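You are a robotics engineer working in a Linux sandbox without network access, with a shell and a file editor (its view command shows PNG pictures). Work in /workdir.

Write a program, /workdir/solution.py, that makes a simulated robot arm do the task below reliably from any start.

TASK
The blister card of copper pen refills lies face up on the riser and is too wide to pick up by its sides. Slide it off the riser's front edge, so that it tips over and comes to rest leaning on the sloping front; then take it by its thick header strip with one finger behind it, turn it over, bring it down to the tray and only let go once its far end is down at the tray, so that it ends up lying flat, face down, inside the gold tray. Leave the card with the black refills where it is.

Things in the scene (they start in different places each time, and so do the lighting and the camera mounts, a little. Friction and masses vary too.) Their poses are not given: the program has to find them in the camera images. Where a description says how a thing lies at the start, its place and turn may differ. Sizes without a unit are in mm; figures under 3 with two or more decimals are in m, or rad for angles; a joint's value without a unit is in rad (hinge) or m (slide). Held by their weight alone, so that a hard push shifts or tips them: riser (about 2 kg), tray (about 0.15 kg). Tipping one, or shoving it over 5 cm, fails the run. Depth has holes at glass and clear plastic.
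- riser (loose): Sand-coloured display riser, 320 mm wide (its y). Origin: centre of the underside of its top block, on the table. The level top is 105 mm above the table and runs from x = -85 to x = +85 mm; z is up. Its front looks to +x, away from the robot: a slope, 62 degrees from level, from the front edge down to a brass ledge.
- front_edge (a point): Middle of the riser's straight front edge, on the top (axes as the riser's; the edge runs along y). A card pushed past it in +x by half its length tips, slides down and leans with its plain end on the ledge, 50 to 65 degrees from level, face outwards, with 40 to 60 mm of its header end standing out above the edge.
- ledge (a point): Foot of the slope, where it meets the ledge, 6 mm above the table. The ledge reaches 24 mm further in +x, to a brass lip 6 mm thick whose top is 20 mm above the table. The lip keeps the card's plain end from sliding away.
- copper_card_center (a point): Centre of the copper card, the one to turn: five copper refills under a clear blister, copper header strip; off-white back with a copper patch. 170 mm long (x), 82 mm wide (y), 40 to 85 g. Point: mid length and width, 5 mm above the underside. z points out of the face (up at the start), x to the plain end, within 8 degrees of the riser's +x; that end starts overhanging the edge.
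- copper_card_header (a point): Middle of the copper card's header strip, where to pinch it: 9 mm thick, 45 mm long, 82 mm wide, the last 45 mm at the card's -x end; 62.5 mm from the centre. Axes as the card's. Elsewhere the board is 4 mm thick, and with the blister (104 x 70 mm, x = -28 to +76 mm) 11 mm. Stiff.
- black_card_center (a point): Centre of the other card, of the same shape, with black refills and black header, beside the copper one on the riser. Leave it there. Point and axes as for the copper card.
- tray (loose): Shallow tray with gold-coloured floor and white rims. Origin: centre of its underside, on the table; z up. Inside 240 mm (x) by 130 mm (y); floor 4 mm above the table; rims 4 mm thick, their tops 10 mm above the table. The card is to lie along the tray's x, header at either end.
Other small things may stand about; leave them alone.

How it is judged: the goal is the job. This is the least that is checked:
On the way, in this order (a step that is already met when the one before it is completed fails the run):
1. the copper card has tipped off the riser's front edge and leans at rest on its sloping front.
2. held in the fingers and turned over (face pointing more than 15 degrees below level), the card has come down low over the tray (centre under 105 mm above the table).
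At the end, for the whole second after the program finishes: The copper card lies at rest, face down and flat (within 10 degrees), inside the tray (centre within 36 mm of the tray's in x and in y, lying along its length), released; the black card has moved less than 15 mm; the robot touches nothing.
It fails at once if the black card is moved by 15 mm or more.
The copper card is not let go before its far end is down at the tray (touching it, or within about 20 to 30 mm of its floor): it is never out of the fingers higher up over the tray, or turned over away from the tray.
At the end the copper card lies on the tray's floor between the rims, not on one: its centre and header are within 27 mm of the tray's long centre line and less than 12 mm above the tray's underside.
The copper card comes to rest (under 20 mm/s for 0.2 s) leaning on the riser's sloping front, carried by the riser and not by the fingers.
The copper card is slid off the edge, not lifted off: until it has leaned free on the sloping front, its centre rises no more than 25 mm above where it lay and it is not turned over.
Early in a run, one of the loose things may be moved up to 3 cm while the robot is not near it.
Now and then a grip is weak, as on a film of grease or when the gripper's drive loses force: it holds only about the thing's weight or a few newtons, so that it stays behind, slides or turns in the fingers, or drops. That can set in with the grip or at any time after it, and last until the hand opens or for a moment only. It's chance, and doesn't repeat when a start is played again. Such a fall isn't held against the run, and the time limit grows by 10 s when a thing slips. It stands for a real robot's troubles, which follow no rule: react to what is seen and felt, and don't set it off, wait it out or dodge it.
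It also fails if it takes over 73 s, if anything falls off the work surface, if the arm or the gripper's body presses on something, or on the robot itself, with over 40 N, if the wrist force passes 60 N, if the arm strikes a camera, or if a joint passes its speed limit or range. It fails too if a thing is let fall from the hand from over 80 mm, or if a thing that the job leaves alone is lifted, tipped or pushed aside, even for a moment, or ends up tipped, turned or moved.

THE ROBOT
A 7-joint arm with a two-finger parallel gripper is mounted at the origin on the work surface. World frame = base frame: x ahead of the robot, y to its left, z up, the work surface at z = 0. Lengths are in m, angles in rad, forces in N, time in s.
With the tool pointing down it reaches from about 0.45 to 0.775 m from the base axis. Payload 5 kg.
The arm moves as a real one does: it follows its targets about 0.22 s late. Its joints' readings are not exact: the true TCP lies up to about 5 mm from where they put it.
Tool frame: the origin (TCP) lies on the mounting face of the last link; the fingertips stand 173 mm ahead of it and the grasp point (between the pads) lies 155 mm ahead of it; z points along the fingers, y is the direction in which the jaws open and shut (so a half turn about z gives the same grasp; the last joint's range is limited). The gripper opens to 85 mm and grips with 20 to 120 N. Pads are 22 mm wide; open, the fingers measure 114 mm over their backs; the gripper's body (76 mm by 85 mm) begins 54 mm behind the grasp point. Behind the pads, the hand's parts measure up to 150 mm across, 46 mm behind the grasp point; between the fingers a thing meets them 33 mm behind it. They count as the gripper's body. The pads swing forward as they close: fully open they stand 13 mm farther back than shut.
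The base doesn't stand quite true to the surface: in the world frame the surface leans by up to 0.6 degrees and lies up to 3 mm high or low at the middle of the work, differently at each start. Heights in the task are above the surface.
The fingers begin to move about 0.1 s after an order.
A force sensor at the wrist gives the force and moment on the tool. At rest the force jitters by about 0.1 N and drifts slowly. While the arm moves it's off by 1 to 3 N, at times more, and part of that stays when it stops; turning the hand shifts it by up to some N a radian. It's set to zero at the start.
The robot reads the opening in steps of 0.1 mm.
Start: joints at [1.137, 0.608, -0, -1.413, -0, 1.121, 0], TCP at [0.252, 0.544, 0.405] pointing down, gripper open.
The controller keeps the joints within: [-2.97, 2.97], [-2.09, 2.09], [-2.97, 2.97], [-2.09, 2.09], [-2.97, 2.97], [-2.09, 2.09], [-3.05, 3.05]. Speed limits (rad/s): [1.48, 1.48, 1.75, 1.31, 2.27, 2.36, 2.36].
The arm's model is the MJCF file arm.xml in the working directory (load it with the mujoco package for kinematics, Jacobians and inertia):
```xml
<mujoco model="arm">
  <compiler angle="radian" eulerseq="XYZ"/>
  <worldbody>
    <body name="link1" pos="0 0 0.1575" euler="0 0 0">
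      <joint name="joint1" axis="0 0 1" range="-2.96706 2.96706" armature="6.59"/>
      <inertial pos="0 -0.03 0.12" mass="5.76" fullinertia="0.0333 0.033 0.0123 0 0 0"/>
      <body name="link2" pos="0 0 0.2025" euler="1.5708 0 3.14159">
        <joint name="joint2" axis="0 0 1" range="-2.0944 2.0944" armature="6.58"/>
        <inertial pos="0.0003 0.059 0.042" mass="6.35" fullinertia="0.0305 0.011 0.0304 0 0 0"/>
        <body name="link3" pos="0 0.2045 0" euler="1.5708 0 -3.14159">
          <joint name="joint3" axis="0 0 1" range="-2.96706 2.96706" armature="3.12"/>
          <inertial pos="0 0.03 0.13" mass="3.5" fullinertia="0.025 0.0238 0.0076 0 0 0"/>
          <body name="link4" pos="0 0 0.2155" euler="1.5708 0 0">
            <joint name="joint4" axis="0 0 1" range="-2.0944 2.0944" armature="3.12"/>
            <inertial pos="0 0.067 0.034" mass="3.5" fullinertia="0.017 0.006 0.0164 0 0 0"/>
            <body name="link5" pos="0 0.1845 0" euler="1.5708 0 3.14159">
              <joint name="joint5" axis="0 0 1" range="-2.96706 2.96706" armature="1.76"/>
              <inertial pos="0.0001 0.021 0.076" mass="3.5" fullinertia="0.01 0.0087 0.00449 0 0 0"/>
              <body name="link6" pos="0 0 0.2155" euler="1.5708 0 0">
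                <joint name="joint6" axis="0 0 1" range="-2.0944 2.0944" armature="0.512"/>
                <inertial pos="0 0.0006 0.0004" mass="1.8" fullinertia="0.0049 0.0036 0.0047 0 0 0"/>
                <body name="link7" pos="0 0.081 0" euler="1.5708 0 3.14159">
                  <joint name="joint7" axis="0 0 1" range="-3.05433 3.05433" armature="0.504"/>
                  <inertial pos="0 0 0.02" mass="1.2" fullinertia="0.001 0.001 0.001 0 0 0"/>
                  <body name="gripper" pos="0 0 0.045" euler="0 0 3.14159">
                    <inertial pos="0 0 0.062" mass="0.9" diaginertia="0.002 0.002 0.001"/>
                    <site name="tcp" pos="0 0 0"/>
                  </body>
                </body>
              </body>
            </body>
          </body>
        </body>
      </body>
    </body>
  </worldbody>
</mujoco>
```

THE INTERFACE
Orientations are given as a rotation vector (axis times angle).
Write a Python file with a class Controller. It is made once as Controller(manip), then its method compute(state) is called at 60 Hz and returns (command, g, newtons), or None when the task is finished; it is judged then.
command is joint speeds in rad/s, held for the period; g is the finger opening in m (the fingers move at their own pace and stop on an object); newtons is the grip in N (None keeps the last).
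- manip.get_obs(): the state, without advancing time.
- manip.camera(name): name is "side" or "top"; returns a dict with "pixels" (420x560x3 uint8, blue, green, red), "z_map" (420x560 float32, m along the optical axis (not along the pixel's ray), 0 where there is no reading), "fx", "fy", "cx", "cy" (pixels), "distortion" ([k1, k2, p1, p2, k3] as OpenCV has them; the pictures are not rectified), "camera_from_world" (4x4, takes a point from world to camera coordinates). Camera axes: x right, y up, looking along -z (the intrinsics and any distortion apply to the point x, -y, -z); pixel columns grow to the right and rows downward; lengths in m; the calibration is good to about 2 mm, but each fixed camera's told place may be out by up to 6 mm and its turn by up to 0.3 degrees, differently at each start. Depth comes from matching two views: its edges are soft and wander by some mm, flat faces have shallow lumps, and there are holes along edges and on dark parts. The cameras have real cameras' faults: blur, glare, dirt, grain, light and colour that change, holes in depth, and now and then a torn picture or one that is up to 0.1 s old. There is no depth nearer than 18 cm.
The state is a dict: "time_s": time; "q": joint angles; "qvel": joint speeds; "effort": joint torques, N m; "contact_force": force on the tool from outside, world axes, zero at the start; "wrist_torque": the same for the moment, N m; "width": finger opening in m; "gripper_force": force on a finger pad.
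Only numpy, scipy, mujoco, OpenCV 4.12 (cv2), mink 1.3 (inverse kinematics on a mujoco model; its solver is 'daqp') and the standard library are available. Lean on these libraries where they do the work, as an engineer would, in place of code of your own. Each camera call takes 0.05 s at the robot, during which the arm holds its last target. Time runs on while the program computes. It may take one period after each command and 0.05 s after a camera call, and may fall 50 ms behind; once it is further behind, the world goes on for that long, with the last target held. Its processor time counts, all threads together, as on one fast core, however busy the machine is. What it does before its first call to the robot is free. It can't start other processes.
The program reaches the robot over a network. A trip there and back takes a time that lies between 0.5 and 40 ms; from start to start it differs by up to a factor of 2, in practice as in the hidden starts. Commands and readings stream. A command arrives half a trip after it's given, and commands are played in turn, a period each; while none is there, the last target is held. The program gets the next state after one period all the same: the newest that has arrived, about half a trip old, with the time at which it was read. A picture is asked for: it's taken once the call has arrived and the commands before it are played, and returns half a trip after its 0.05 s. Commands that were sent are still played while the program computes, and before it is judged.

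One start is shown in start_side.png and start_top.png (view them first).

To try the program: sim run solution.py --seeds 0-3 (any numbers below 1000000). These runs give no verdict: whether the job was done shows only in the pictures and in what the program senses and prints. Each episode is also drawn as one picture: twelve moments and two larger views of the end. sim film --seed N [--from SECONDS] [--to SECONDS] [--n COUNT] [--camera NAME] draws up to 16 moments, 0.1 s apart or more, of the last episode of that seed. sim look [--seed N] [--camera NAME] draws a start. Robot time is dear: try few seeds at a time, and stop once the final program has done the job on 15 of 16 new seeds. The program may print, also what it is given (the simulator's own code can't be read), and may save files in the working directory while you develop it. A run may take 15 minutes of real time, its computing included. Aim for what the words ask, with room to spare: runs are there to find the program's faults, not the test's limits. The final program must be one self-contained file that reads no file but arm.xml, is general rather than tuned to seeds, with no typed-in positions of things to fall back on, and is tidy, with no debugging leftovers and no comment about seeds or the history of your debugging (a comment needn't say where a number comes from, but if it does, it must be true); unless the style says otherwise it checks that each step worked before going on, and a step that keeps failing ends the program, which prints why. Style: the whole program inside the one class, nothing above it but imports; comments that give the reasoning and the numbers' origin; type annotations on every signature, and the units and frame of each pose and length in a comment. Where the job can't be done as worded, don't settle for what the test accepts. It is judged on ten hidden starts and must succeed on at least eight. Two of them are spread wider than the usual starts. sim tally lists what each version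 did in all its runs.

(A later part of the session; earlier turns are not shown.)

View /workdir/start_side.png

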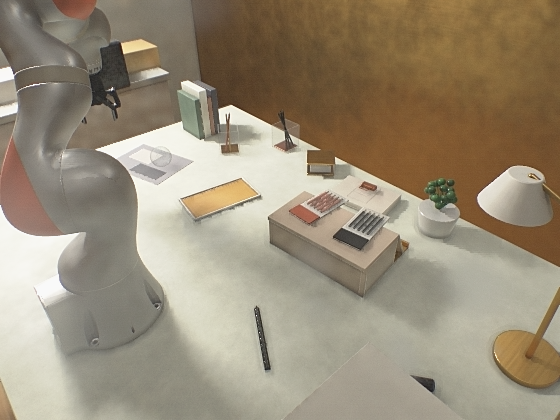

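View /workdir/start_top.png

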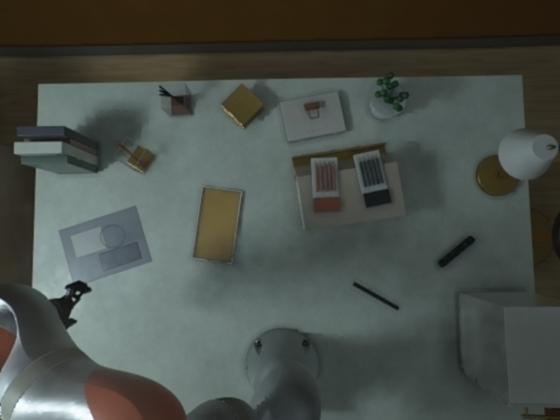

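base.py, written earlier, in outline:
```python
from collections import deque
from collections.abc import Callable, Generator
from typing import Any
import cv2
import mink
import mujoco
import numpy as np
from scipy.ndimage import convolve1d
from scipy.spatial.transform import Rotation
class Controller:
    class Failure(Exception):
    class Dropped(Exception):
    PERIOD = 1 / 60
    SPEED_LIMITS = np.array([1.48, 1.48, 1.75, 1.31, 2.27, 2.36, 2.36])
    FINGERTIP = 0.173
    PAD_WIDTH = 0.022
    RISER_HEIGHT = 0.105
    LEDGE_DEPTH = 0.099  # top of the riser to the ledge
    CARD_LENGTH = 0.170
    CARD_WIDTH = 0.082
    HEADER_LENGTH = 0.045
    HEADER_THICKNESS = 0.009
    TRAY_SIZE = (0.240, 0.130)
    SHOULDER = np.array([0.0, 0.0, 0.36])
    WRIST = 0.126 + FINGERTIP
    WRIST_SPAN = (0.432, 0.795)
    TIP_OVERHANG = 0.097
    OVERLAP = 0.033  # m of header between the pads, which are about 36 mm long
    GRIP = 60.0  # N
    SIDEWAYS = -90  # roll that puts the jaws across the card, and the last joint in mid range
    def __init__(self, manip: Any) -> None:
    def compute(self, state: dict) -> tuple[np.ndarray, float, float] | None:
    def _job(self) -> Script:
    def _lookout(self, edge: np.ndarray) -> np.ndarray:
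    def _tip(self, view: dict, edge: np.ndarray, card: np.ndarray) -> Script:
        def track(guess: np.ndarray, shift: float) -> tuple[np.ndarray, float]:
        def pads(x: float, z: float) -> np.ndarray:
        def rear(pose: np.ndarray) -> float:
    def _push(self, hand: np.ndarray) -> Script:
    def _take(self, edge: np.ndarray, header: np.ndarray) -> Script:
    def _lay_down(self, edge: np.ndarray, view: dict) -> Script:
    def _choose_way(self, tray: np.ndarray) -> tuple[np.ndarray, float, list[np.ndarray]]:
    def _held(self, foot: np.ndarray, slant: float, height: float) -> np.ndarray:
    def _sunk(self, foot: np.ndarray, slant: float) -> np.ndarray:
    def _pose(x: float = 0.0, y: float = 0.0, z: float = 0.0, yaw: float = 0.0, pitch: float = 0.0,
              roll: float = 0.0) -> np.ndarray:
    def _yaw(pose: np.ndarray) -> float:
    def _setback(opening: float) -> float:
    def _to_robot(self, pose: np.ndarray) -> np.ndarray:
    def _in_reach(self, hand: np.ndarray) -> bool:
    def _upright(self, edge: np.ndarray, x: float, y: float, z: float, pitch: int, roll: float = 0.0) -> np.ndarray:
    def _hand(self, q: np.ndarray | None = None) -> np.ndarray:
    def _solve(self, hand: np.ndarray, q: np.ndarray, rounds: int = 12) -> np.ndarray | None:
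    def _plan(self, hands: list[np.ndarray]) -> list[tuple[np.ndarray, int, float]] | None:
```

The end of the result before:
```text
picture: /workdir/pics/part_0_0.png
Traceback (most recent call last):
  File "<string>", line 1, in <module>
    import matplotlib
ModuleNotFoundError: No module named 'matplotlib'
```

```bash
cd /workdir; cat > an.py <<'E'
import pickle,numpy as np,cv2,sys
from base import Controller as C
np.set_printoptions(precision=2,suppress=True,linewidth=170)
class M:
    def __init__(s,l=None):s.l=l;s.i=-1
    def get_obs(s): return dict(q=[1.137,.608,0,-1.413,0,1.121,0])
    def camera(s,n):s.i+=1;return s.l[s.i%len(s.l)]
def load(t):return pickle.load(open(f'data/run_{t}.pkl','rb'))
def view(l):
    c=C(M(l));c._log=lambda *a:None;return c,c._shoot()
def at(d,t,n='top'):
    s=[k for k in d['shots'] if k[1]==n];t0=min(s,key=lambda k:abs(k[0]-t))[0];return view([k[2] for k in s if k[0]==t0][:3])
def cm(a,lo,hi):
    o=cv2.applyColorMap(np.clip(np.nan_to_num((a-lo)/(hi-lo)*255),0,255).astype(np.uint8),cv2.COLORMAP_TURBO);o[np.isnan(a)]=0;return o
def trace(d,a,b,k=1):
    c=C(M())
    for r in d['tr'][(d['tr'][:,0]>a)&(d['tr'][:,0]<b)][::k]:
        print(f'{r[0]:.2f}',c._hand(r[1:8])[:3,3]*1e3,c._hand(r[8:15])[:3,3]*1e3,r[15:18],r[18:21],r[21]*1e3,round(r[22],1))
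def panel(c,v,T,sh=(300,380)):
    return np.hstack([np.clip(c._rectify(v,v['colour'],T,sh,.001)*170,0,255).astype(np.uint8),cm(c._rectify(v,v['red'],T,sh,.001),-.1,.9),cm(c._rectify(v,v['xyz'][...,2],T,sh,.001),0,.17)])[::-1]
E
python - <<'E'
from an import *
o=[]
for t,tt in(('0b565e',19.6),('75a796',18.8)):
    d=load(t);c,v=at(d,tt);e=c._find_riser(v);o.append(panel(c,v,e@c._pose(-.03)))
cv2.imwrite('pics/o.png',cv2.resize(np.vstack(o),None,fx=1.5,fy=1.5))
trace(d,5.4,6.8,6);trace(d,6.8,7.5);print();trace(d,22,27.5,8);print();trace(d,33.5,38,5)
E
```

View /workdir/pics/o.png

```text
Traceback (most recent call last):
  File "<stdin>", line 4, in <module>
ValueError: matmul: Input operand 0 does not have enough dimensions (has 0, gufunc core with signature (n?,k),(k,m?)->(n?,m?) requires 1)
```

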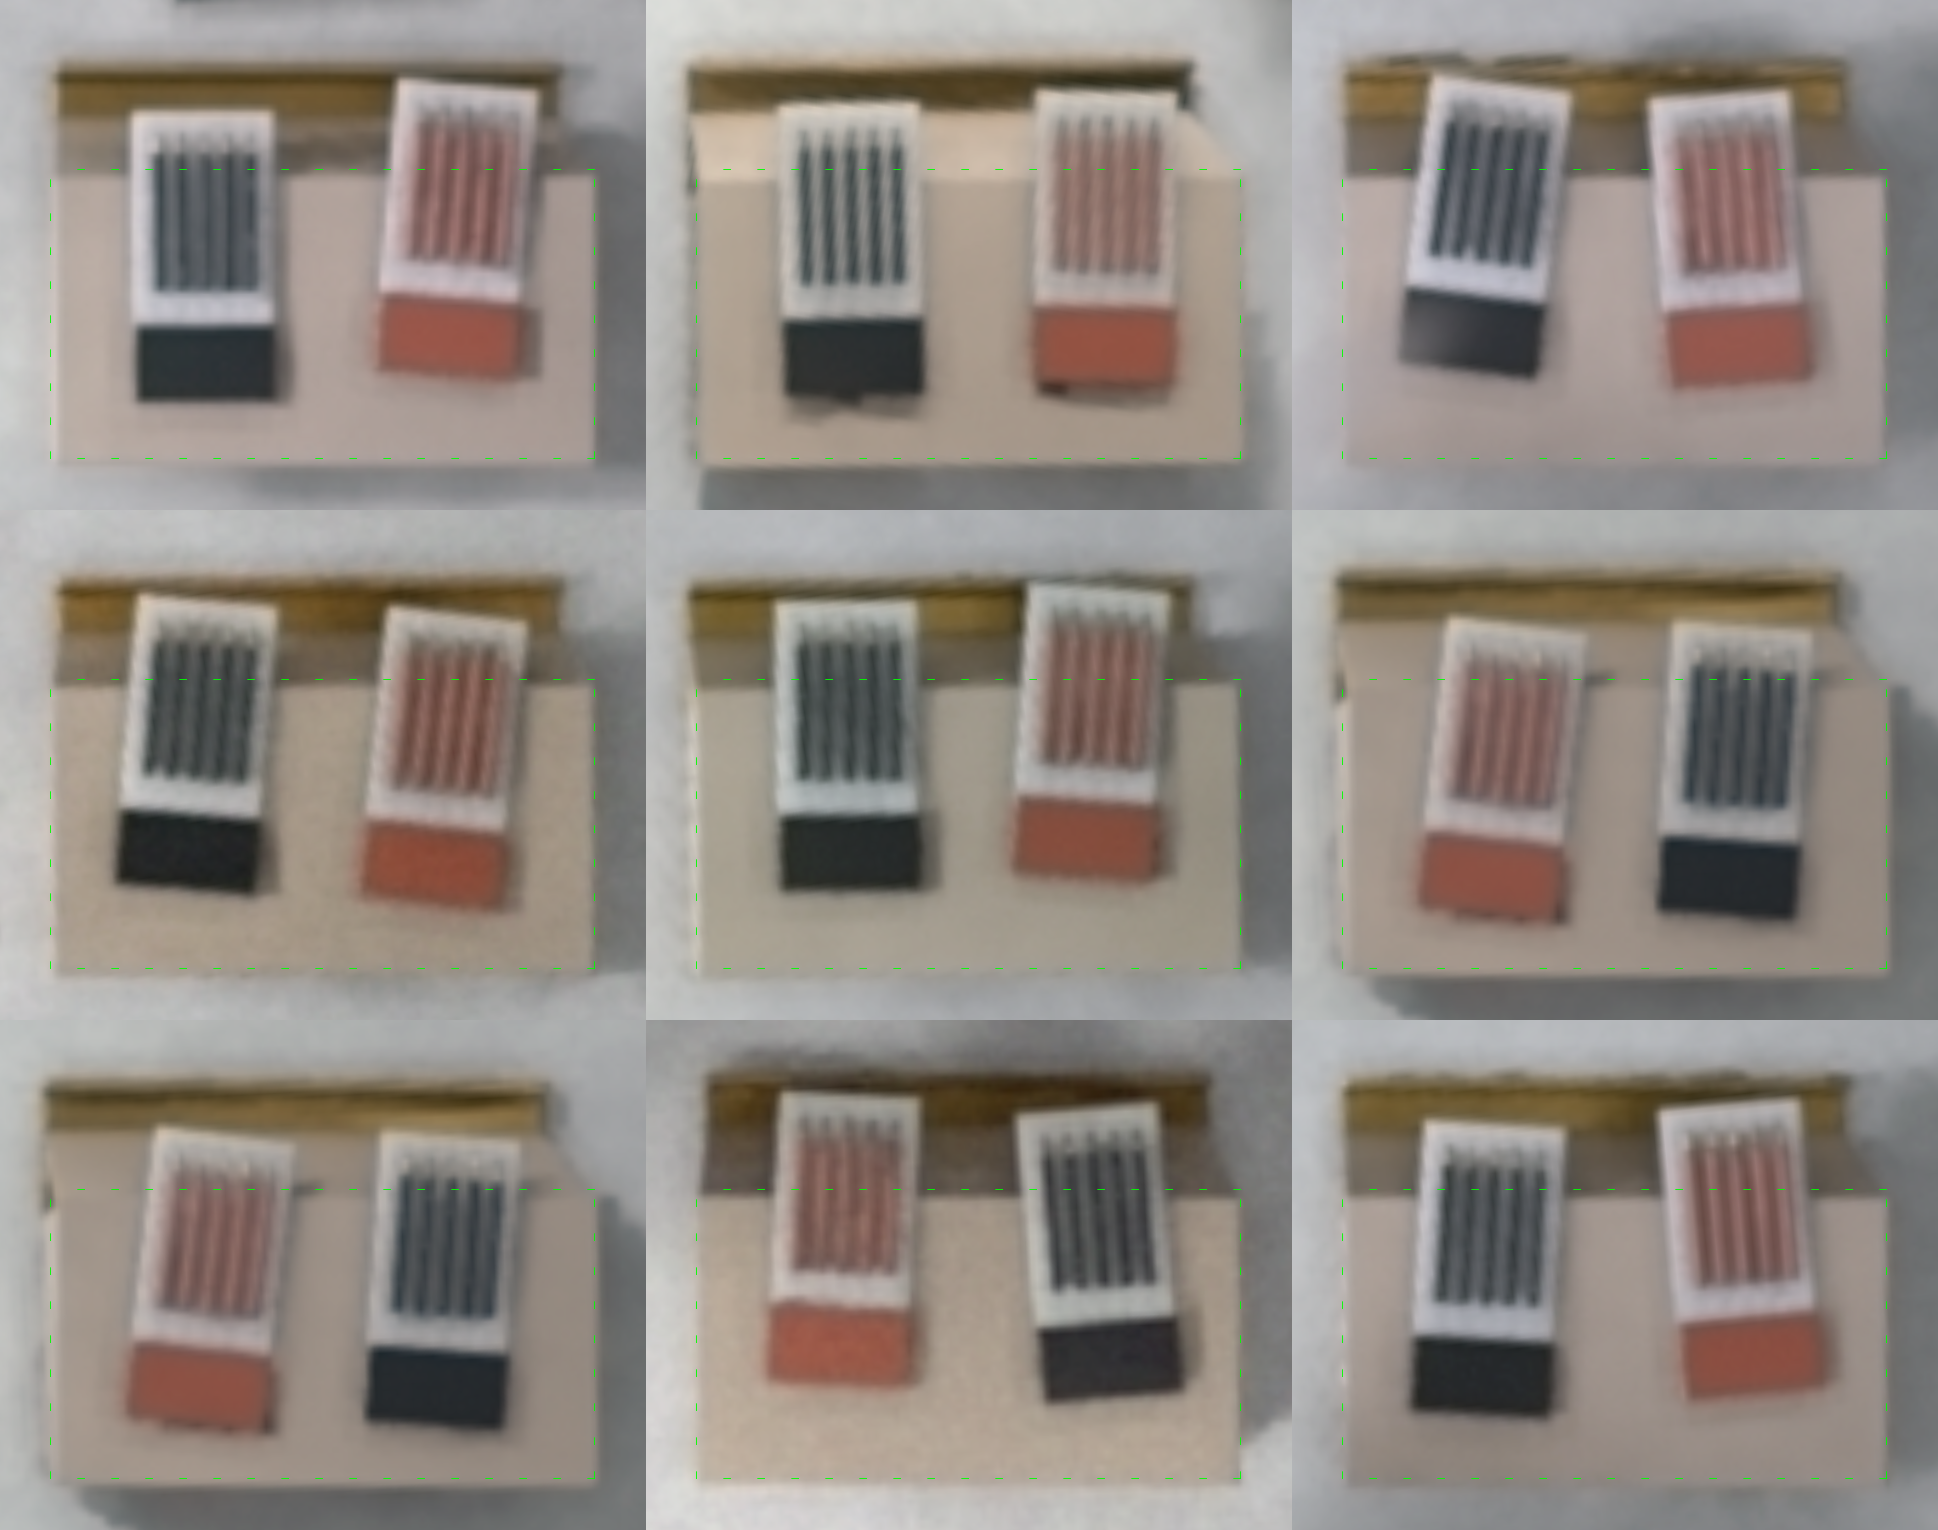

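```bash
cd /workdir; python - <<'E'
from an import *
o=[]
for t,tt in(('0b565e',19.6),('75a796',18.8)):
    d=load(t);c,v=at(d,0);e=c._find_riser(v)
    print(e[:3,3],[None if (k:=c._find_riser(at(d,x)[1])) is None else k[:3,3] for x in (3,tt)])
    c,v=at(d,tt);o.append(panel(c,v,e@c._pose(-.08),(380,380)))
cv2.imwrite('pics/o.png',cv2.resize(np.vstack(o),None,fx=1.5,fy=1.5))
trace(d,5.4,6.8,6);trace(d,6.8,7.5);print();trace(d,22,27.5,8);print();trace(d,33.5,38,5)
E
```

View /workdir/pics/o.png

```text
[ 0.56 -0.18  0.11] [array([ 0.58, -0.16,  0.11]), None]
[ 0.53 -0.26  0.1 ] [array([ 0.54, -0.25,  0.1 ]), array([ 0.54, -0.25,  0.1 ])]
5.41 [ 421.11 -177.05  123.04] [ 421.13 -177.03  122.73] [ 2.03 -0.45  0.11] [-0.04 -0.11 -0.05] 40.051 0.0
5.66 [ 421.13 -177.03  122.77] [ 421.13 -177.03  122.73] [ 1.98 -0.68 -0.2 ] [-0.06 -0.12 -0.05] 40.051 0.0
5.76 [ 421.13 -177.03  122.75] [ 421.13 -177.03  122.65] [ 1.86 -0.75 -0.13] [-0.05 -0.12 -0.05] 40.051 0.0
5.86 [ 421.13 -177.03  122.71] [ 421.13 -177.03  122.21] [ 1.88 -0.74  0.18] [-0.05 -0.12 -0.05] 40.051 0.0
5.96 [ 421.13 -177.04  122.54] [ 421.13 -177.03  121.3 ] [ 1.82 -0.47  0.1 ] [-0.05 -0.12 -0.05] 40.051 0.0
6.06 [ 421.13 -177.06  122.08] [ 421.13 -177.03  120.14] [ 2.01 -0.57  0.03] [-0.05 -0.12 -0.05] 40.051 0.0
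6.16 [ 421.14 -177.05  121.3 ] [ 421.12 -177.03  118.94] [ 1.94 -0.56  0.15] [-0.05 -0.12 -0.05] 40.051 0.0
6.26 [ 421.13 -177.03  120.3 ] [ 421.11 -177.03  117.74] [ 1.87 -0.55 -0.06] [-0.04 -0.11 -0.05] 40.051 0.0
6.36 [ 421.12 -177.03  119.2 ] [ 421.1  -177.02  116.55] [ 1.82 -0.47  0.06] [-0.04 -0.11 -0.05] 40.051 0.0
6.46 [ 421.11 -177.03  118.04] [ 421.09 -177.02  115.35] [ 2.01 -0.33 -0.11] [-0.04 -0.1  -0.05] 40.051 0.0
6.56 [ 421.1  -177.03  116.86] [ 421.08 -177.02  114.15] [ 1.8  -0.91  0.08] [-0.04 -0.11 -0.05] 40.051 0.0
6.66 [ 421.1  -177.02  115.67] [ 421.09 -177.02  112.95] [ 2.22 -0.59  0.18] [-0.05 -0.12 -0.05] 40.051 0.0
6.76 [ 421.09 -177.02  114.47] [ 421.1  -177.02  111.75] [ 1.72 -0.98 -0.01] [-0.04 -0.11 -0.06] 40.051 0.0
6.81 [ 421.09 -177.02  113.88] [ 421.1  -177.02  111.15] [ 1.77 -0.55  0.11] [-0.04 -0.11 -0.05] 40.051 0.0
6.83 [ 421.09 -177.02  113.67] [ 421.1  -177.02  110.95] [ 1.76 -0.66 -0.17] [-0.05 -0.11 -0.05] 40.051 0.0
6.84 [ 421.1  -177.03  113.47] [ 421.1  -177.02  110.75] [ 1.89 -0.87 -0.12] [-0.05 -0.11 -0.05] 40.051 0.0
6.86 [ 421.1  -177.02  113.28] [ 421.1  -177.02  110.55] [ 1.82 -0.4  -0.21] [-0.04 -0.11 -0.05] 40.051 0.0
6.88 [ 421.1  -177.03  113.07] [ 421.1  -177.02  110.35] [ 1.89 -0.32 -0.03] [-0.04 -0.1  -0.05] 40.051 0.0
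6.89 [ 421.1  -177.03  112.88] [ 421.1  -177.02  110.15] [ 1.74 -0.4  -0.04] [-0.05 -0.1  -0.05] 40.051 0.0
6.91 [ 421.1  -177.02  112.68] [ 421.1  -177.02  109.95] [ 1.86 -0.54 -0.21] [-0.04 -0.11 -0.05] 40.051 0.0
6.92 [ 421.09 -177.02  112.47] [ 421.1  -177.02  109.75] [ 1.73 -0.52 -0.15] [-0.05 -0.11 -0.05] 40.051 0.0
6.94 [ 421.1  -177.02  112.28] [ 421.1  -177.02  109.55] [ 1.75 -0.4  -0.18] [-0.05 -0.11 -0.05] 40.051 0.0
6.96 [ 421.1  -177.03  112.07] [ 421.1  -177.02  109.35] [ 1.83 -0.46 -0.09] [-0.04 -0.11 -0.05] 40.051 0.0
6.97 [ 421.1  -177.02  111.88] [ 421.1  -177.02  109.15] [ 1.78 -0.39 -0.07] [-0.04 -0.1  -0.05] 40.051 0.0
6.99 [ 421.1  -177.02  111.67] [ 421.1  -177.02  108.95] [ 1.85 -0.29 -0.15] [-0.04 -0.11 -0.05] 40.051 0.0
7.01 [ 421.1  -177.03  111.47] [ 421.1  -177.02  108.75] [ 1.77 -0.4  -0.01] [-0.03 -0.1  -0.04] 40.051 0.0
7.03 [ 421.1  -177.02  111.28] [ 421.1  -177.02  109.38] [ 0.62  0.58 11.86] [ 0.53  0.14 -0.02] 40.051 6.3
7.04 [ 421.13 -177.02  111.16] [ 421.1  -177.02  110.02] [-2.24  1.46 24.58] [0.83 0.74 0.  ] 40.051 12.5
7.06 [ 421.14 -177.02  111.07] [ 421.1  -177.02  110.65] [-4.96  1.84 35.59] [1.   1.33 0.01] 40.051 17.8
7.08 [ 421.15 -177.03  111.01] [ 421.1  -177.02  111.28] [-6.79  2.65 43.5 ] [1.17 1.72 0.  ] 40.051 21.9
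7.09 [ 421.17 -177.04  110.98] [ 421.1  -177.02  111.28] [-7.98  3.19 48.44] [1.3 2.  0. ] 40.051 24.3
7.11 [ 421.18 -177.04  110.97] [ 421.1  -177.02  111.28] [-8.62  3.52 50.19] [1.38 2.14 0.01] 40.051 25.2
7.12 [ 421.18 -177.05  110.98] [ 421.1  -177.02  111.28] [-8.62  3.44 49.19] [1.37 2.14 0.  ] 40.051 24.6
7.14 [ 421.18 -177.03  111.  ] [ 421.1  -177.02  111.28] [-8.15  3.34 45.66] [1.33 2.03 0.  ] 40.051 22.9
7.16 [ 421.18 -177.03  111.03] [ 421.1  -177.02  111.28] [-7.51  3.22 41.97] [ 1.29  1.88 -0.  ] 40.051 21.0
7.17 [ 421.16 -177.01  111.06] [ 421.1  -177.02  111.28] [-6.84  3.09 38.39] [1.28 1.75 0.  ] 40.051 19.1
7.19 [ 421.15 -176.99  111.09] [ 421.1  -177.02  111.28] [-6.17  3.14 35.07] [1.27 1.62 0.  ] 40.051 17.5
7.21 [ 421.15 -176.99  111.11] [ 421.1  -177.02  111.28] [-5.71  3.03 31.79] [1.25 1.45 0.01] 40.051 15.9
7.22 [ 421.14 -177.    111.14] [ 421.1  -177.02  111.28] [-4.73  2.72 28.66] [1.18 1.3  0.  ] 40.051 14.4
7.24 [ 421.14 -177.    111.16] [ 421.1  -177.02  111.28] [-4.27  2.52 25.82] [1.07 1.14 0.02] 40.051 13.0
7.26 [ 421.13 -177.01  111.18] [ 421.1  -177.02  111.28] [-3.61  1.87 23.32] [0.99 1.04 0.04] 40.051 11.7
7.28 [ 421.13 -177.01  111.2 ] [ 421.1  -177.02  111.28] [-3.17  1.5  21.34] [0.89 0.95 0.05] 40.051 10.6
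7.29 [ 421.14 -177.01  111.22] [ 421.1  -177.02  111.28] [-2.74  1.37 19.37] [0.8  0.86 0.05] 40.051 9.7
7.31 [ 421.13 -177.01  111.23] [ 421.1  -177.02  111.28] [-2.46  1.03 17.64] [0.74 0.79 0.05] 40.051 8.9
7.33 [ 421.13 -177.01  111.25] [ 421.1  -177.02  111.28] [-2.06  0.96 16.5 ] [0.68 0.72 0.05] 40.051 8.2
7.34 [ 421.12 -177.01  111.26] [ 421.1  -177.02  111.28] [-2.03  0.89 15.13] [0.63 0.67 0.04] 40.051 7.6
7.36 [ 421.12 -177.01  111.28] [ 421.1  -177.02  111.28] [-1.61  0.81 14.04] [0.59 0.61 0.03] 40.051 7.1
7.38 [ 421.12 -177.01  111.29] [ 421.1  -177.02  111.28] [-1.36  0.62 13.24] [0.53 0.56 0.03] 40.051 6.6
7.39 [ 421.11 -177.01  111.3 ] [ 421.1  -177.02  111.28] [-1.21  0.55 12.  ] [0.5  0.52 0.02] 40.051 6.1
7.41 [ 421.11 -177.01  111.31] [ 421.1  -177.02  111.28] [-1.1   0.47 11.41] [0.46 0.48 0.02] 40.051 5.7
7.42 [ 421.11 -177.01  111.32] [ 421.1  -177.02  111.29] [-1.01  0.4  10.75] [0.44 0.45 0.02] 40.051 5.4
7.44 [ 421.11 -177.02  111.33] [ 421.1  -177.02  111.3 ] [-0.88  0.31 10.2 ] [0.41 0.43 0.02] 40.051 5.1
7.46 [ 421.11 -177.01  111.33] [ 421.1  -177.02  111.33] [-0.68  0.29  9.62] [0.39 0.4  0.01] 40.051 4.9
7.47 [ 421.11 -177.01  111.34] [ 421.1  -177.02  111.37] [-0.58  0.26  9.21] [0.37 0.38 0.01] 40.051 4.6
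7.49 [ 421.1  -177.01  111.34] [ 421.1  -177.02  111.45] [-0.35  0.35  8.67] [0.35 0.36 0.  ] 40.051 4.4

22.01 [ 522.06 -165.85  162.56] [ 524.63 -165.94  151.56] [ 0.77 -3.05  0.38] [-0.14  0.23 -0.15] 64.977 0.0
22.14 [ 523.59 -165.91  156.11] [ 526.17 -166.01  145.07] [ 0.78 -2.43  0.05] [-0.13  0.24 -0.14] 64.977 0.0
22.27 [ 525.12 -165.99  149.64] [ 527.7  -166.08  138.58] [ 0.69 -2.41  0.66] [-0.12  0.23 -0.15] 64.977 0.0
22.41 [ 526.65 -166.06  143.16] [ 529.2  -166.15  132.25] [ 1.03 -2.66  0.61] [-0.14  0.23 -0.15] 64.977 0.0
22.54 [ 528.15 -166.13  136.79] [ 530.23 -166.19  127.83] [ 0.93 -3.17  0.05] [-0.14  0.23 -0.15] 64.977 0.0
22.68 [ 529.37 -166.17  131.5 ] [ 530.51 -166.2   126.63] [ 0.87 -2.53  0.01] [-0.13  0.23 -0.15] 64.977 0.0
22.81 [ 530.06 -166.18  128.45] [ 530.52 -166.2   126.6 ] [ 1.01 -2.55  0.07] [-0.13  0.23 -0.15] 64.977 0.0
22.94 [ 530.36 -166.19  127.22] [ 530.52 -166.2   126.6 ] [ 0.67 -2.78 -0.28] [-0.14  0.24 -0.15] 64.977 0.0
23.07 [ 530.47 -166.2   126.8 ] [ 530.52 -166.2   126.6 ] [ 0.7  -2.84  0.06] [-0.13  0.24 -0.15] 64.977 0.0
23.21 [ 530.5  -166.2   126.66] [ 530.52 -166.2   126.6 ] [ 0.8  -2.73  0.07] [-0.14  0.23 -0.15] 64.977 0.0
23.34 [ 530.52 -166.21  126.62] [ 531.01 -166.22  126.76] [ 0.65 -2.66  0.26] [-0.13  0.24 -0.15] 63.888 0.0
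23.48 [ 530.82 -166.19  126.7 ] [ 533.51 -166.34  127.59] [ 0.43 -2.71  0.28] [-0.14  0.25 -0.15] 60.5 0.0
23.61 [ 532.32 -166.29  127.2 ] [ 537.69 -166.54  128.98] [ 0.09 -3.1  -0.28] [-0.14  0.26 -0.14] 57.112 0.0
23.74 [ 535.35 -166.43  128.2 ] [ 542.1  -166.76  130.44] [ 0.25 -2.81 -0.26] [-0.15  0.25 -0.15] 53.724000000000004 0.0
23.88 [ 539.26 -166.62  129.49] [ 546.53 -166.97  131.9 ] [ 0.64 -2.48 -0.06] [-0.14  0.25 -0.16] 50.336 0.0
24.01 [ 543.5  -166.83  130.88] [ 550.96 -167.19  133.35] [ 0.08 -2.86  0.24] [-0.14  0.29 -0.15] 46.94799999999999 0.1
24.14 [ 547.86 -167.04  132.32] [ 555.39 -167.41  134.81] [ 0.55 -3.16  0.01] [-0.13  0.29 -0.15] 43.439 0.1
24.27 [ 552.27 -167.26  133.77] [ 559.81 -167.63  136.27] [ 0.29 -2.94  0.18] [-0.15  0.28 -0.16] 40.051 0.1
24.41 [ 556.7  -167.47  135.23] [ 564.24 -167.84  137.72] [ 0.56 -2.64  0.15] [-0.13  0.28 -0.14] 36.663000000000004 0.1
24.54 [ 561.12 -167.68  136.68] [ 568.35 -168.04  139.08] [ 0.53 -2.7  -0.08] [-0.14  0.28 -0.15] 33.275 0.1
24.68 [ 565.34 -167.9   138.07] [ 570.63 -168.15  139.83] [ 0.95 -2.71  0.08] [-0.15  0.25 -0.16] 29.887 0.0
24.81 [ 568.51 -168.05  139.12] [ 571.01 -168.17  139.96] [ 1.05 -2.93  0.17] [-0.14  0.24 -0.16] 26.499000000000002 0.0
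24.94 [ 570.1  -168.14  139.65] [ 571.02 -168.17  139.96] [ 1.   -2.84  0.18] [-0.14  0.26 -0.15] 22.99 0.0
25.07 [ 570.7  -168.18  139.86] [ 571.02 -168.17  139.96] [ 0.85 -2.74  0.09] [-0.14  0.27 -0.15] 22.022 0.1
25.21 [ 570.91 -168.18  139.93] [ 571.02 -168.17  139.96] [ 0.85 -2.92  0.1 ] [-0.14  0.26 -0.16] 22.022 0.1
25.34 [ 570.99 -168.18  139.95] [ 571.02 -168.17  139.96] [ 0.66 -2.84 -0.  ] [-0.15  0.26 -0.16] 22.022 0.1
25.48 [ 571.   -168.17  139.95] [ 571.02 -168.17  139.96] [ 0.8  -2.74  0.04] [-0.14  0.25 -0.15] 19.480999999999998 0.0
25.61 [ 571.   -168.18  139.96] [ 571.02 -168.17  139.96] [ 0.72 -2.65  0.07] [-0.14  0.25 -0.15] 14.883000000000001 0.0
25.74 [ 571.02 -168.18  139.96] [ 571.02 -168.17  139.96] [ 0.81 -2.8   1.36] [-0.11 -0.01 -0.17] 10.406 4.6
25.88 [ 571.47 -168.28  140.3 ] [ 571.02 -168.17  139.96] [ 2.41 -2.8   4.87] [-0.03 -0.77 -0.15] 9.559 19.4
26.01 [ 571.09 -168.19  140.04] [ 571.02 -168.17  139.96] [ 0.99 -2.87  0.97] [-0.15  0.11 -0.15] 8.833 11.5
26.14 [ 571.05 -168.18  139.99] [ 571.02 -168.17  139.96] [ 0.91 -2.81  0.21] [-0.15  0.18 -0.16] 8.954 1.3
26.27 [ 571.04 -168.18  139.98] [ 571.02 -168.17  139.96] [ 0.9  -2.73  0.34] [-0.15  0.17 -0.15] 8.954 1.2
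26.41 [ 571.04 -168.18  139.98] [ 571.02 -168.17  139.96] [ 0.96 -2.78  0.19] [-0.15  0.18 -0.15] 8.954 1.2
26.54 [ 571.04 -168.18  139.98] [ 571.02 -168.17  139.96] [ 0.95 -2.85  0.27] [-0.14  0.18 -0.15] 8.954 1.2
26.68 [ 571.04 -168.18  139.98] [ 571.02 -168.17  140.32] [ 0.91 -2.9   0.09] [-0.14  0.19 -0.16] 8.954 1.2
26.81 [ 571.01 -168.18  140.21] [ 571.01 -168.17  143.2 ] [ 0.67 -2.79 -0.16] [-0.14  0.2  -0.15] 8.954 0.9
26.94 [ 570.98 -168.14  141.87] [ 570.98 -168.17  149.13] [ 0.6  -2.76 -0.38] [-0.13  0.31 -0.15] 8.954 1.0
27.07 [ 570.95 -168.15  145.91] [ 570.98 -168.17  155.8 ] [ 1.17 -3.04 -0.26] [-0.13  0.3  -0.16] 8.954 1.2
27.21 [ 570.97 -168.16  151.59] [ 571.61 -168.16  163.81] [ 0.54 -2.27 -0.32] [-0.13  0.3  -0.15] 7.744 65.3
27.34 [ 571.35 -168.09  158.71] [ 574.7  -168.19  177.46] [ 0.57 -2.15 -0.87] [-0.14  0.3  -0.16] 7.744 65.3
27.48 [ 573.26 -168.1   169.31] [ 579.49 -168.45  196.11] [ 1.   -2.46 -1.22] [-0.14  0.3  -0.15] 7.744 65.3

33.52 [637.2  259.52 128.44] [637.21 259.53 127.47] [-2.46 -0.28 -2.86] [ 0.11  1.27 -0.07] 7.744 65.4
33.60 [637.21 259.5  128.18] [637.21 259.53 126.15] [-2.31 -0.23 -2.66] [ 0.12  1.26 -0.06] 7.744 65.4
33.68 [637.21 259.5  127.59] [637.21 259.51 124.53] [-2.55 -0.46 -2.67] [ 0.11  1.27 -0.06] 7.744 65.4
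33.77 [637.2  259.52 126.6 ] [637.2  259.49 122.86] [-2.3  -0.59 -2.56] [ 0.11  1.25 -0.07] 7.744 65.4
33.85 [637.19 259.52 125.32] [637.19 259.46 121.19] [-2.48 -0.17 -2.76] [ 0.12  1.26 -0.06] 7.744 65.4
33.93 [637.18 259.49 123.84] [637.19 259.44 119.52] [-2.37 -0.58 -2.65] [ 0.11  1.26 -0.07] 7.744 65.4
34.02 [637.18 259.47 122.27] [637.19 259.43 117.86] [-2.55 -0.14 -2.08] [ 0.12  1.26 -0.06] 7.744 65.4
34.10 [637.18 259.46 120.65] [637.19 259.44 116.19] [-2.69  0.24 -2.64] [ 0.12  1.26 -0.06] 7.744 65.4
34.18 [637.17 259.45 119.01] [637.19 259.44 114.52] [-2.45 -0.26 -2.6 ] [ 0.11  1.25 -0.06] 7.744 65.4
34.27 [637.17 259.45 117.36] [637.19 259.44 112.85] [-2.38  0.04 -2.73] [ 0.11  1.26 -0.06] 7.744 65.4
34.35 [637.17 259.44 115.69] [637.18 259.43 111.18] [-2.58 -0.12 -2.61] [ 0.11  1.26 -0.07] 7.744 65.4
34.43 [637.17 259.43 114.03] [637.18 259.43 109.52] [-2.86 -0.19 -3.03] [ 0.12  1.27 -0.06] 7.744 65.4
34.52 [637.17 259.44 112.36] [637.19 259.43 107.85] [-2.64 -0.29 -2.71] [ 0.11  1.27 -0.07] 7.744 65.4
34.60 [637.17 259.44 110.69] [637.19 259.44 106.18] [-2.52 -0.04 -2.76] [ 0.12  1.27 -0.06] 7.744 65.4
34.68 [637.17 259.44 109.03] [637.19 259.44 104.52] [-2.72 -0.15 -2.61] [ 0.12  1.27 -0.07] 7.744 65.4
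34.77 [637.17 259.43 107.36] [637.18 259.43 102.85] [-2.42 -0.54 -2.76] [ 0.11  1.27 -0.07] 7.744 65.4
34.85 [637.17 259.44 105.69] [637.18 259.43 101.18] [-2.3  -0.32 -2.68] [ 0.12  1.27 -0.06] 7.744 65.4
34.93 [637.17 259.43 104.03] [637.18 259.43  99.51] [-2.45 -0.38 -2.84] [ 0.11  1.26 -0.06] 7.744 65.4
35.02 [637.17 259.44 102.36] [637.18 259.44  97.85] [-2.53  0.19 -2.96] [ 0.11  1.28 -0.07] 7.744 65.4
35.10 [637.17 259.44 100.69] [637.19 259.44  96.18] [-2.83 -0.06 -3.01] [ 0.12  1.28 -0.07] 7.744 65.4
35.18 [637.17 259.44  99.03] [637.18 259.44  94.51] [-2.51 -0.17 -2.99] [ 0.11  1.27 -0.06] 7.744 65.4
35.27 [637.17 259.44  97.36] [637.18 259.43  92.84] [-2.49 -0.43 -3.  ] [ 0.12  1.28 -0.07] 7.744 65.4
35.35 [637.16 259.44  95.69] [637.18 259.43  91.18] [-2.52 -0.   -2.6 ] [ 0.11  1.28 -0.07] 7.744 65.4
35.43 [637.17 259.43  94.02] [637.18 259.44  89.51] [-2.47 -0.14 -2.74] [ 0.12  1.27 -0.06] 7.744 65.4
35.52 [637.16 259.43  92.36] [637.18 259.44  87.85] [-2.5  -0.09 -2.76] [ 0.12  1.27 -0.07] 7.744 65.4
35.60 [637.23 259.46  90.8 ] [637.2  259.45  87.59] [-4.09 -0.5   1.35] [ 0.08  0.32 -0.12] 7.744 65.9
35.68 [637.36 259.51  89.55] [637.23 259.46  90.8 ] [-5.02 -0.61  4.74] [ 0.05 -0.58 -0.17] 7.744 66.6
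35.77 [637.41 259.55  89.67] [637.23 259.46  90.8 ] [-1.55 -0.21  2.02] [ 0.11 -0.37 -0.09] 7.744 66.0
35.85 [637.41 259.58  90.19] [637.23 259.46  90.8 ] [-1.25 -0.28  0.88] [ 0.13  0.01 -0.07] 7.744 65.7
35.93 [637.38 259.57  90.53] [637.23 259.46  90.8 ] [-1.64 -0.13 -0.01] [ 0.15  0.27 -0.04] 7.744 65.6
36.02 [637.36 259.55  90.73] [637.22 259.47  90.78] [-1.8  -0.07 -0.33] [ 0.16  0.39 -0.04] 7.744 65.6
36.10 [637.35 259.56  90.83] [637.03 259.48  90.42] [-1.7   0.02 -0.57] [ 0.17  0.45 -0.02] 7.744 65.6
36.18 [637.31 259.56  90.83] [636.27 259.54  88.96] [-1.77  0.01 -0.1 ] [ 0.17  0.39 -0.02] 7.744 65.5
36.27 [637.09 259.56  90.43] [634.73 259.66  86.  ] [-2.58 -0.22 -2.26] [ 0.12  1.16 -0.07] 9.559 0.1
36.35 [636.37 259.54  89.11] [632.62 259.81  81.94] [-2.5  -0.29 -2.24] [ 0.11  1.16 -0.06] 14.036 0.1
36.43 [635.21 259.64  86.89] [630.32 259.99  77.54] [-2.16 -0.3  -1.96] [ 0.11  1.16 -0.06] 18.513 0.1
36.52 [633.56 259.75  83.74] [628.02 260.17  73.11] [-2.53 -0.31 -1.89] [ 0.1   1.16 -0.06] 22.99 0.1
36.60 [631.62 259.95  80.  ] [625.74 260.36  68.74] [-2.64 -0.59 -1.96] [ 0.12  1.17 -0.06] 27.588 0.1
36.68 [629.5  260.13  75.92] [623.76 260.5   64.94] [-2.82 -0.63 -2.46] [ 0.11  1.17 -0.06] 32.065000000000005 0.1
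36.77 [627.35 260.31  71.8 ] [622.46 260.59  62.45] [-2.88 -0.35 -2.72] [ 0.11  1.19 -0.07] 36.542 0.1
36.85 [625.41 260.44  68.08] [621.92 260.62  61.41] [-2.81 -0.44 -2.81] [ 0.11  1.19 -0.06] 41.019 0.1
36.93 [623.9  260.53  65.2 ] [621.82 260.62  61.23] [-2.8  -0.25 -2.46] [ 0.11  1.19 -0.06] 45.617 0.1
37.02 [622.95 260.64  63.35] [621.82 260.62  61.23] [-2.8  -0.3  -2.58] [ 0.11  1.2  -0.06] 50.094 0.1
37.10 [622.38 260.61  62.3 ] [621.82 260.62  61.23] [-2.84 -0.19 -2.71] [ 0.12  1.18 -0.06] 54.571 0.1
37.18 [622.1  260.61  61.76] [621.82 260.62  61.23] [-2.69 -0.35 -2.58] [ 0.12  1.18 -0.06] 55.055 0.1
37.27 [621.96 260.62  61.48] [621.82 260.62  61.23] [-2.71 -0.36 -2.63] [ 0.11  1.18 -0.06] 55.055 0.1
37.35 [621.88 260.62  61.34] [621.82 260.62  61.23] [-2.78 -0.05 -2.27] [ 0.11  1.18 -0.06] 55.055 0.1
37.74 [621.82 260.62  61.22] [621.82 260.63  61.23] [-2.55 -0.49 -2.46] [ 0.1   1.18 -0.07] 55.055 0.1
37.83 [621.81 260.62  61.21] [621.64 260.64  61.35] [-2.5  -0.27 -2.59] [ 0.11  1.18 -0.07] 55.055 0.1
37.91 [621.78 260.63  61.24] [620.73 260.71  61.99] [-2.72 -0.39 -2.38] [ 0.11  1.18 -0.08] 55.055 0.1
37.99 [621.51 260.61  61.4 ] [618.67 260.86  63.42] [-2.44 -0.17 -2.48] [ 0.11  1.18 -0.07] 55.055 0.1
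```

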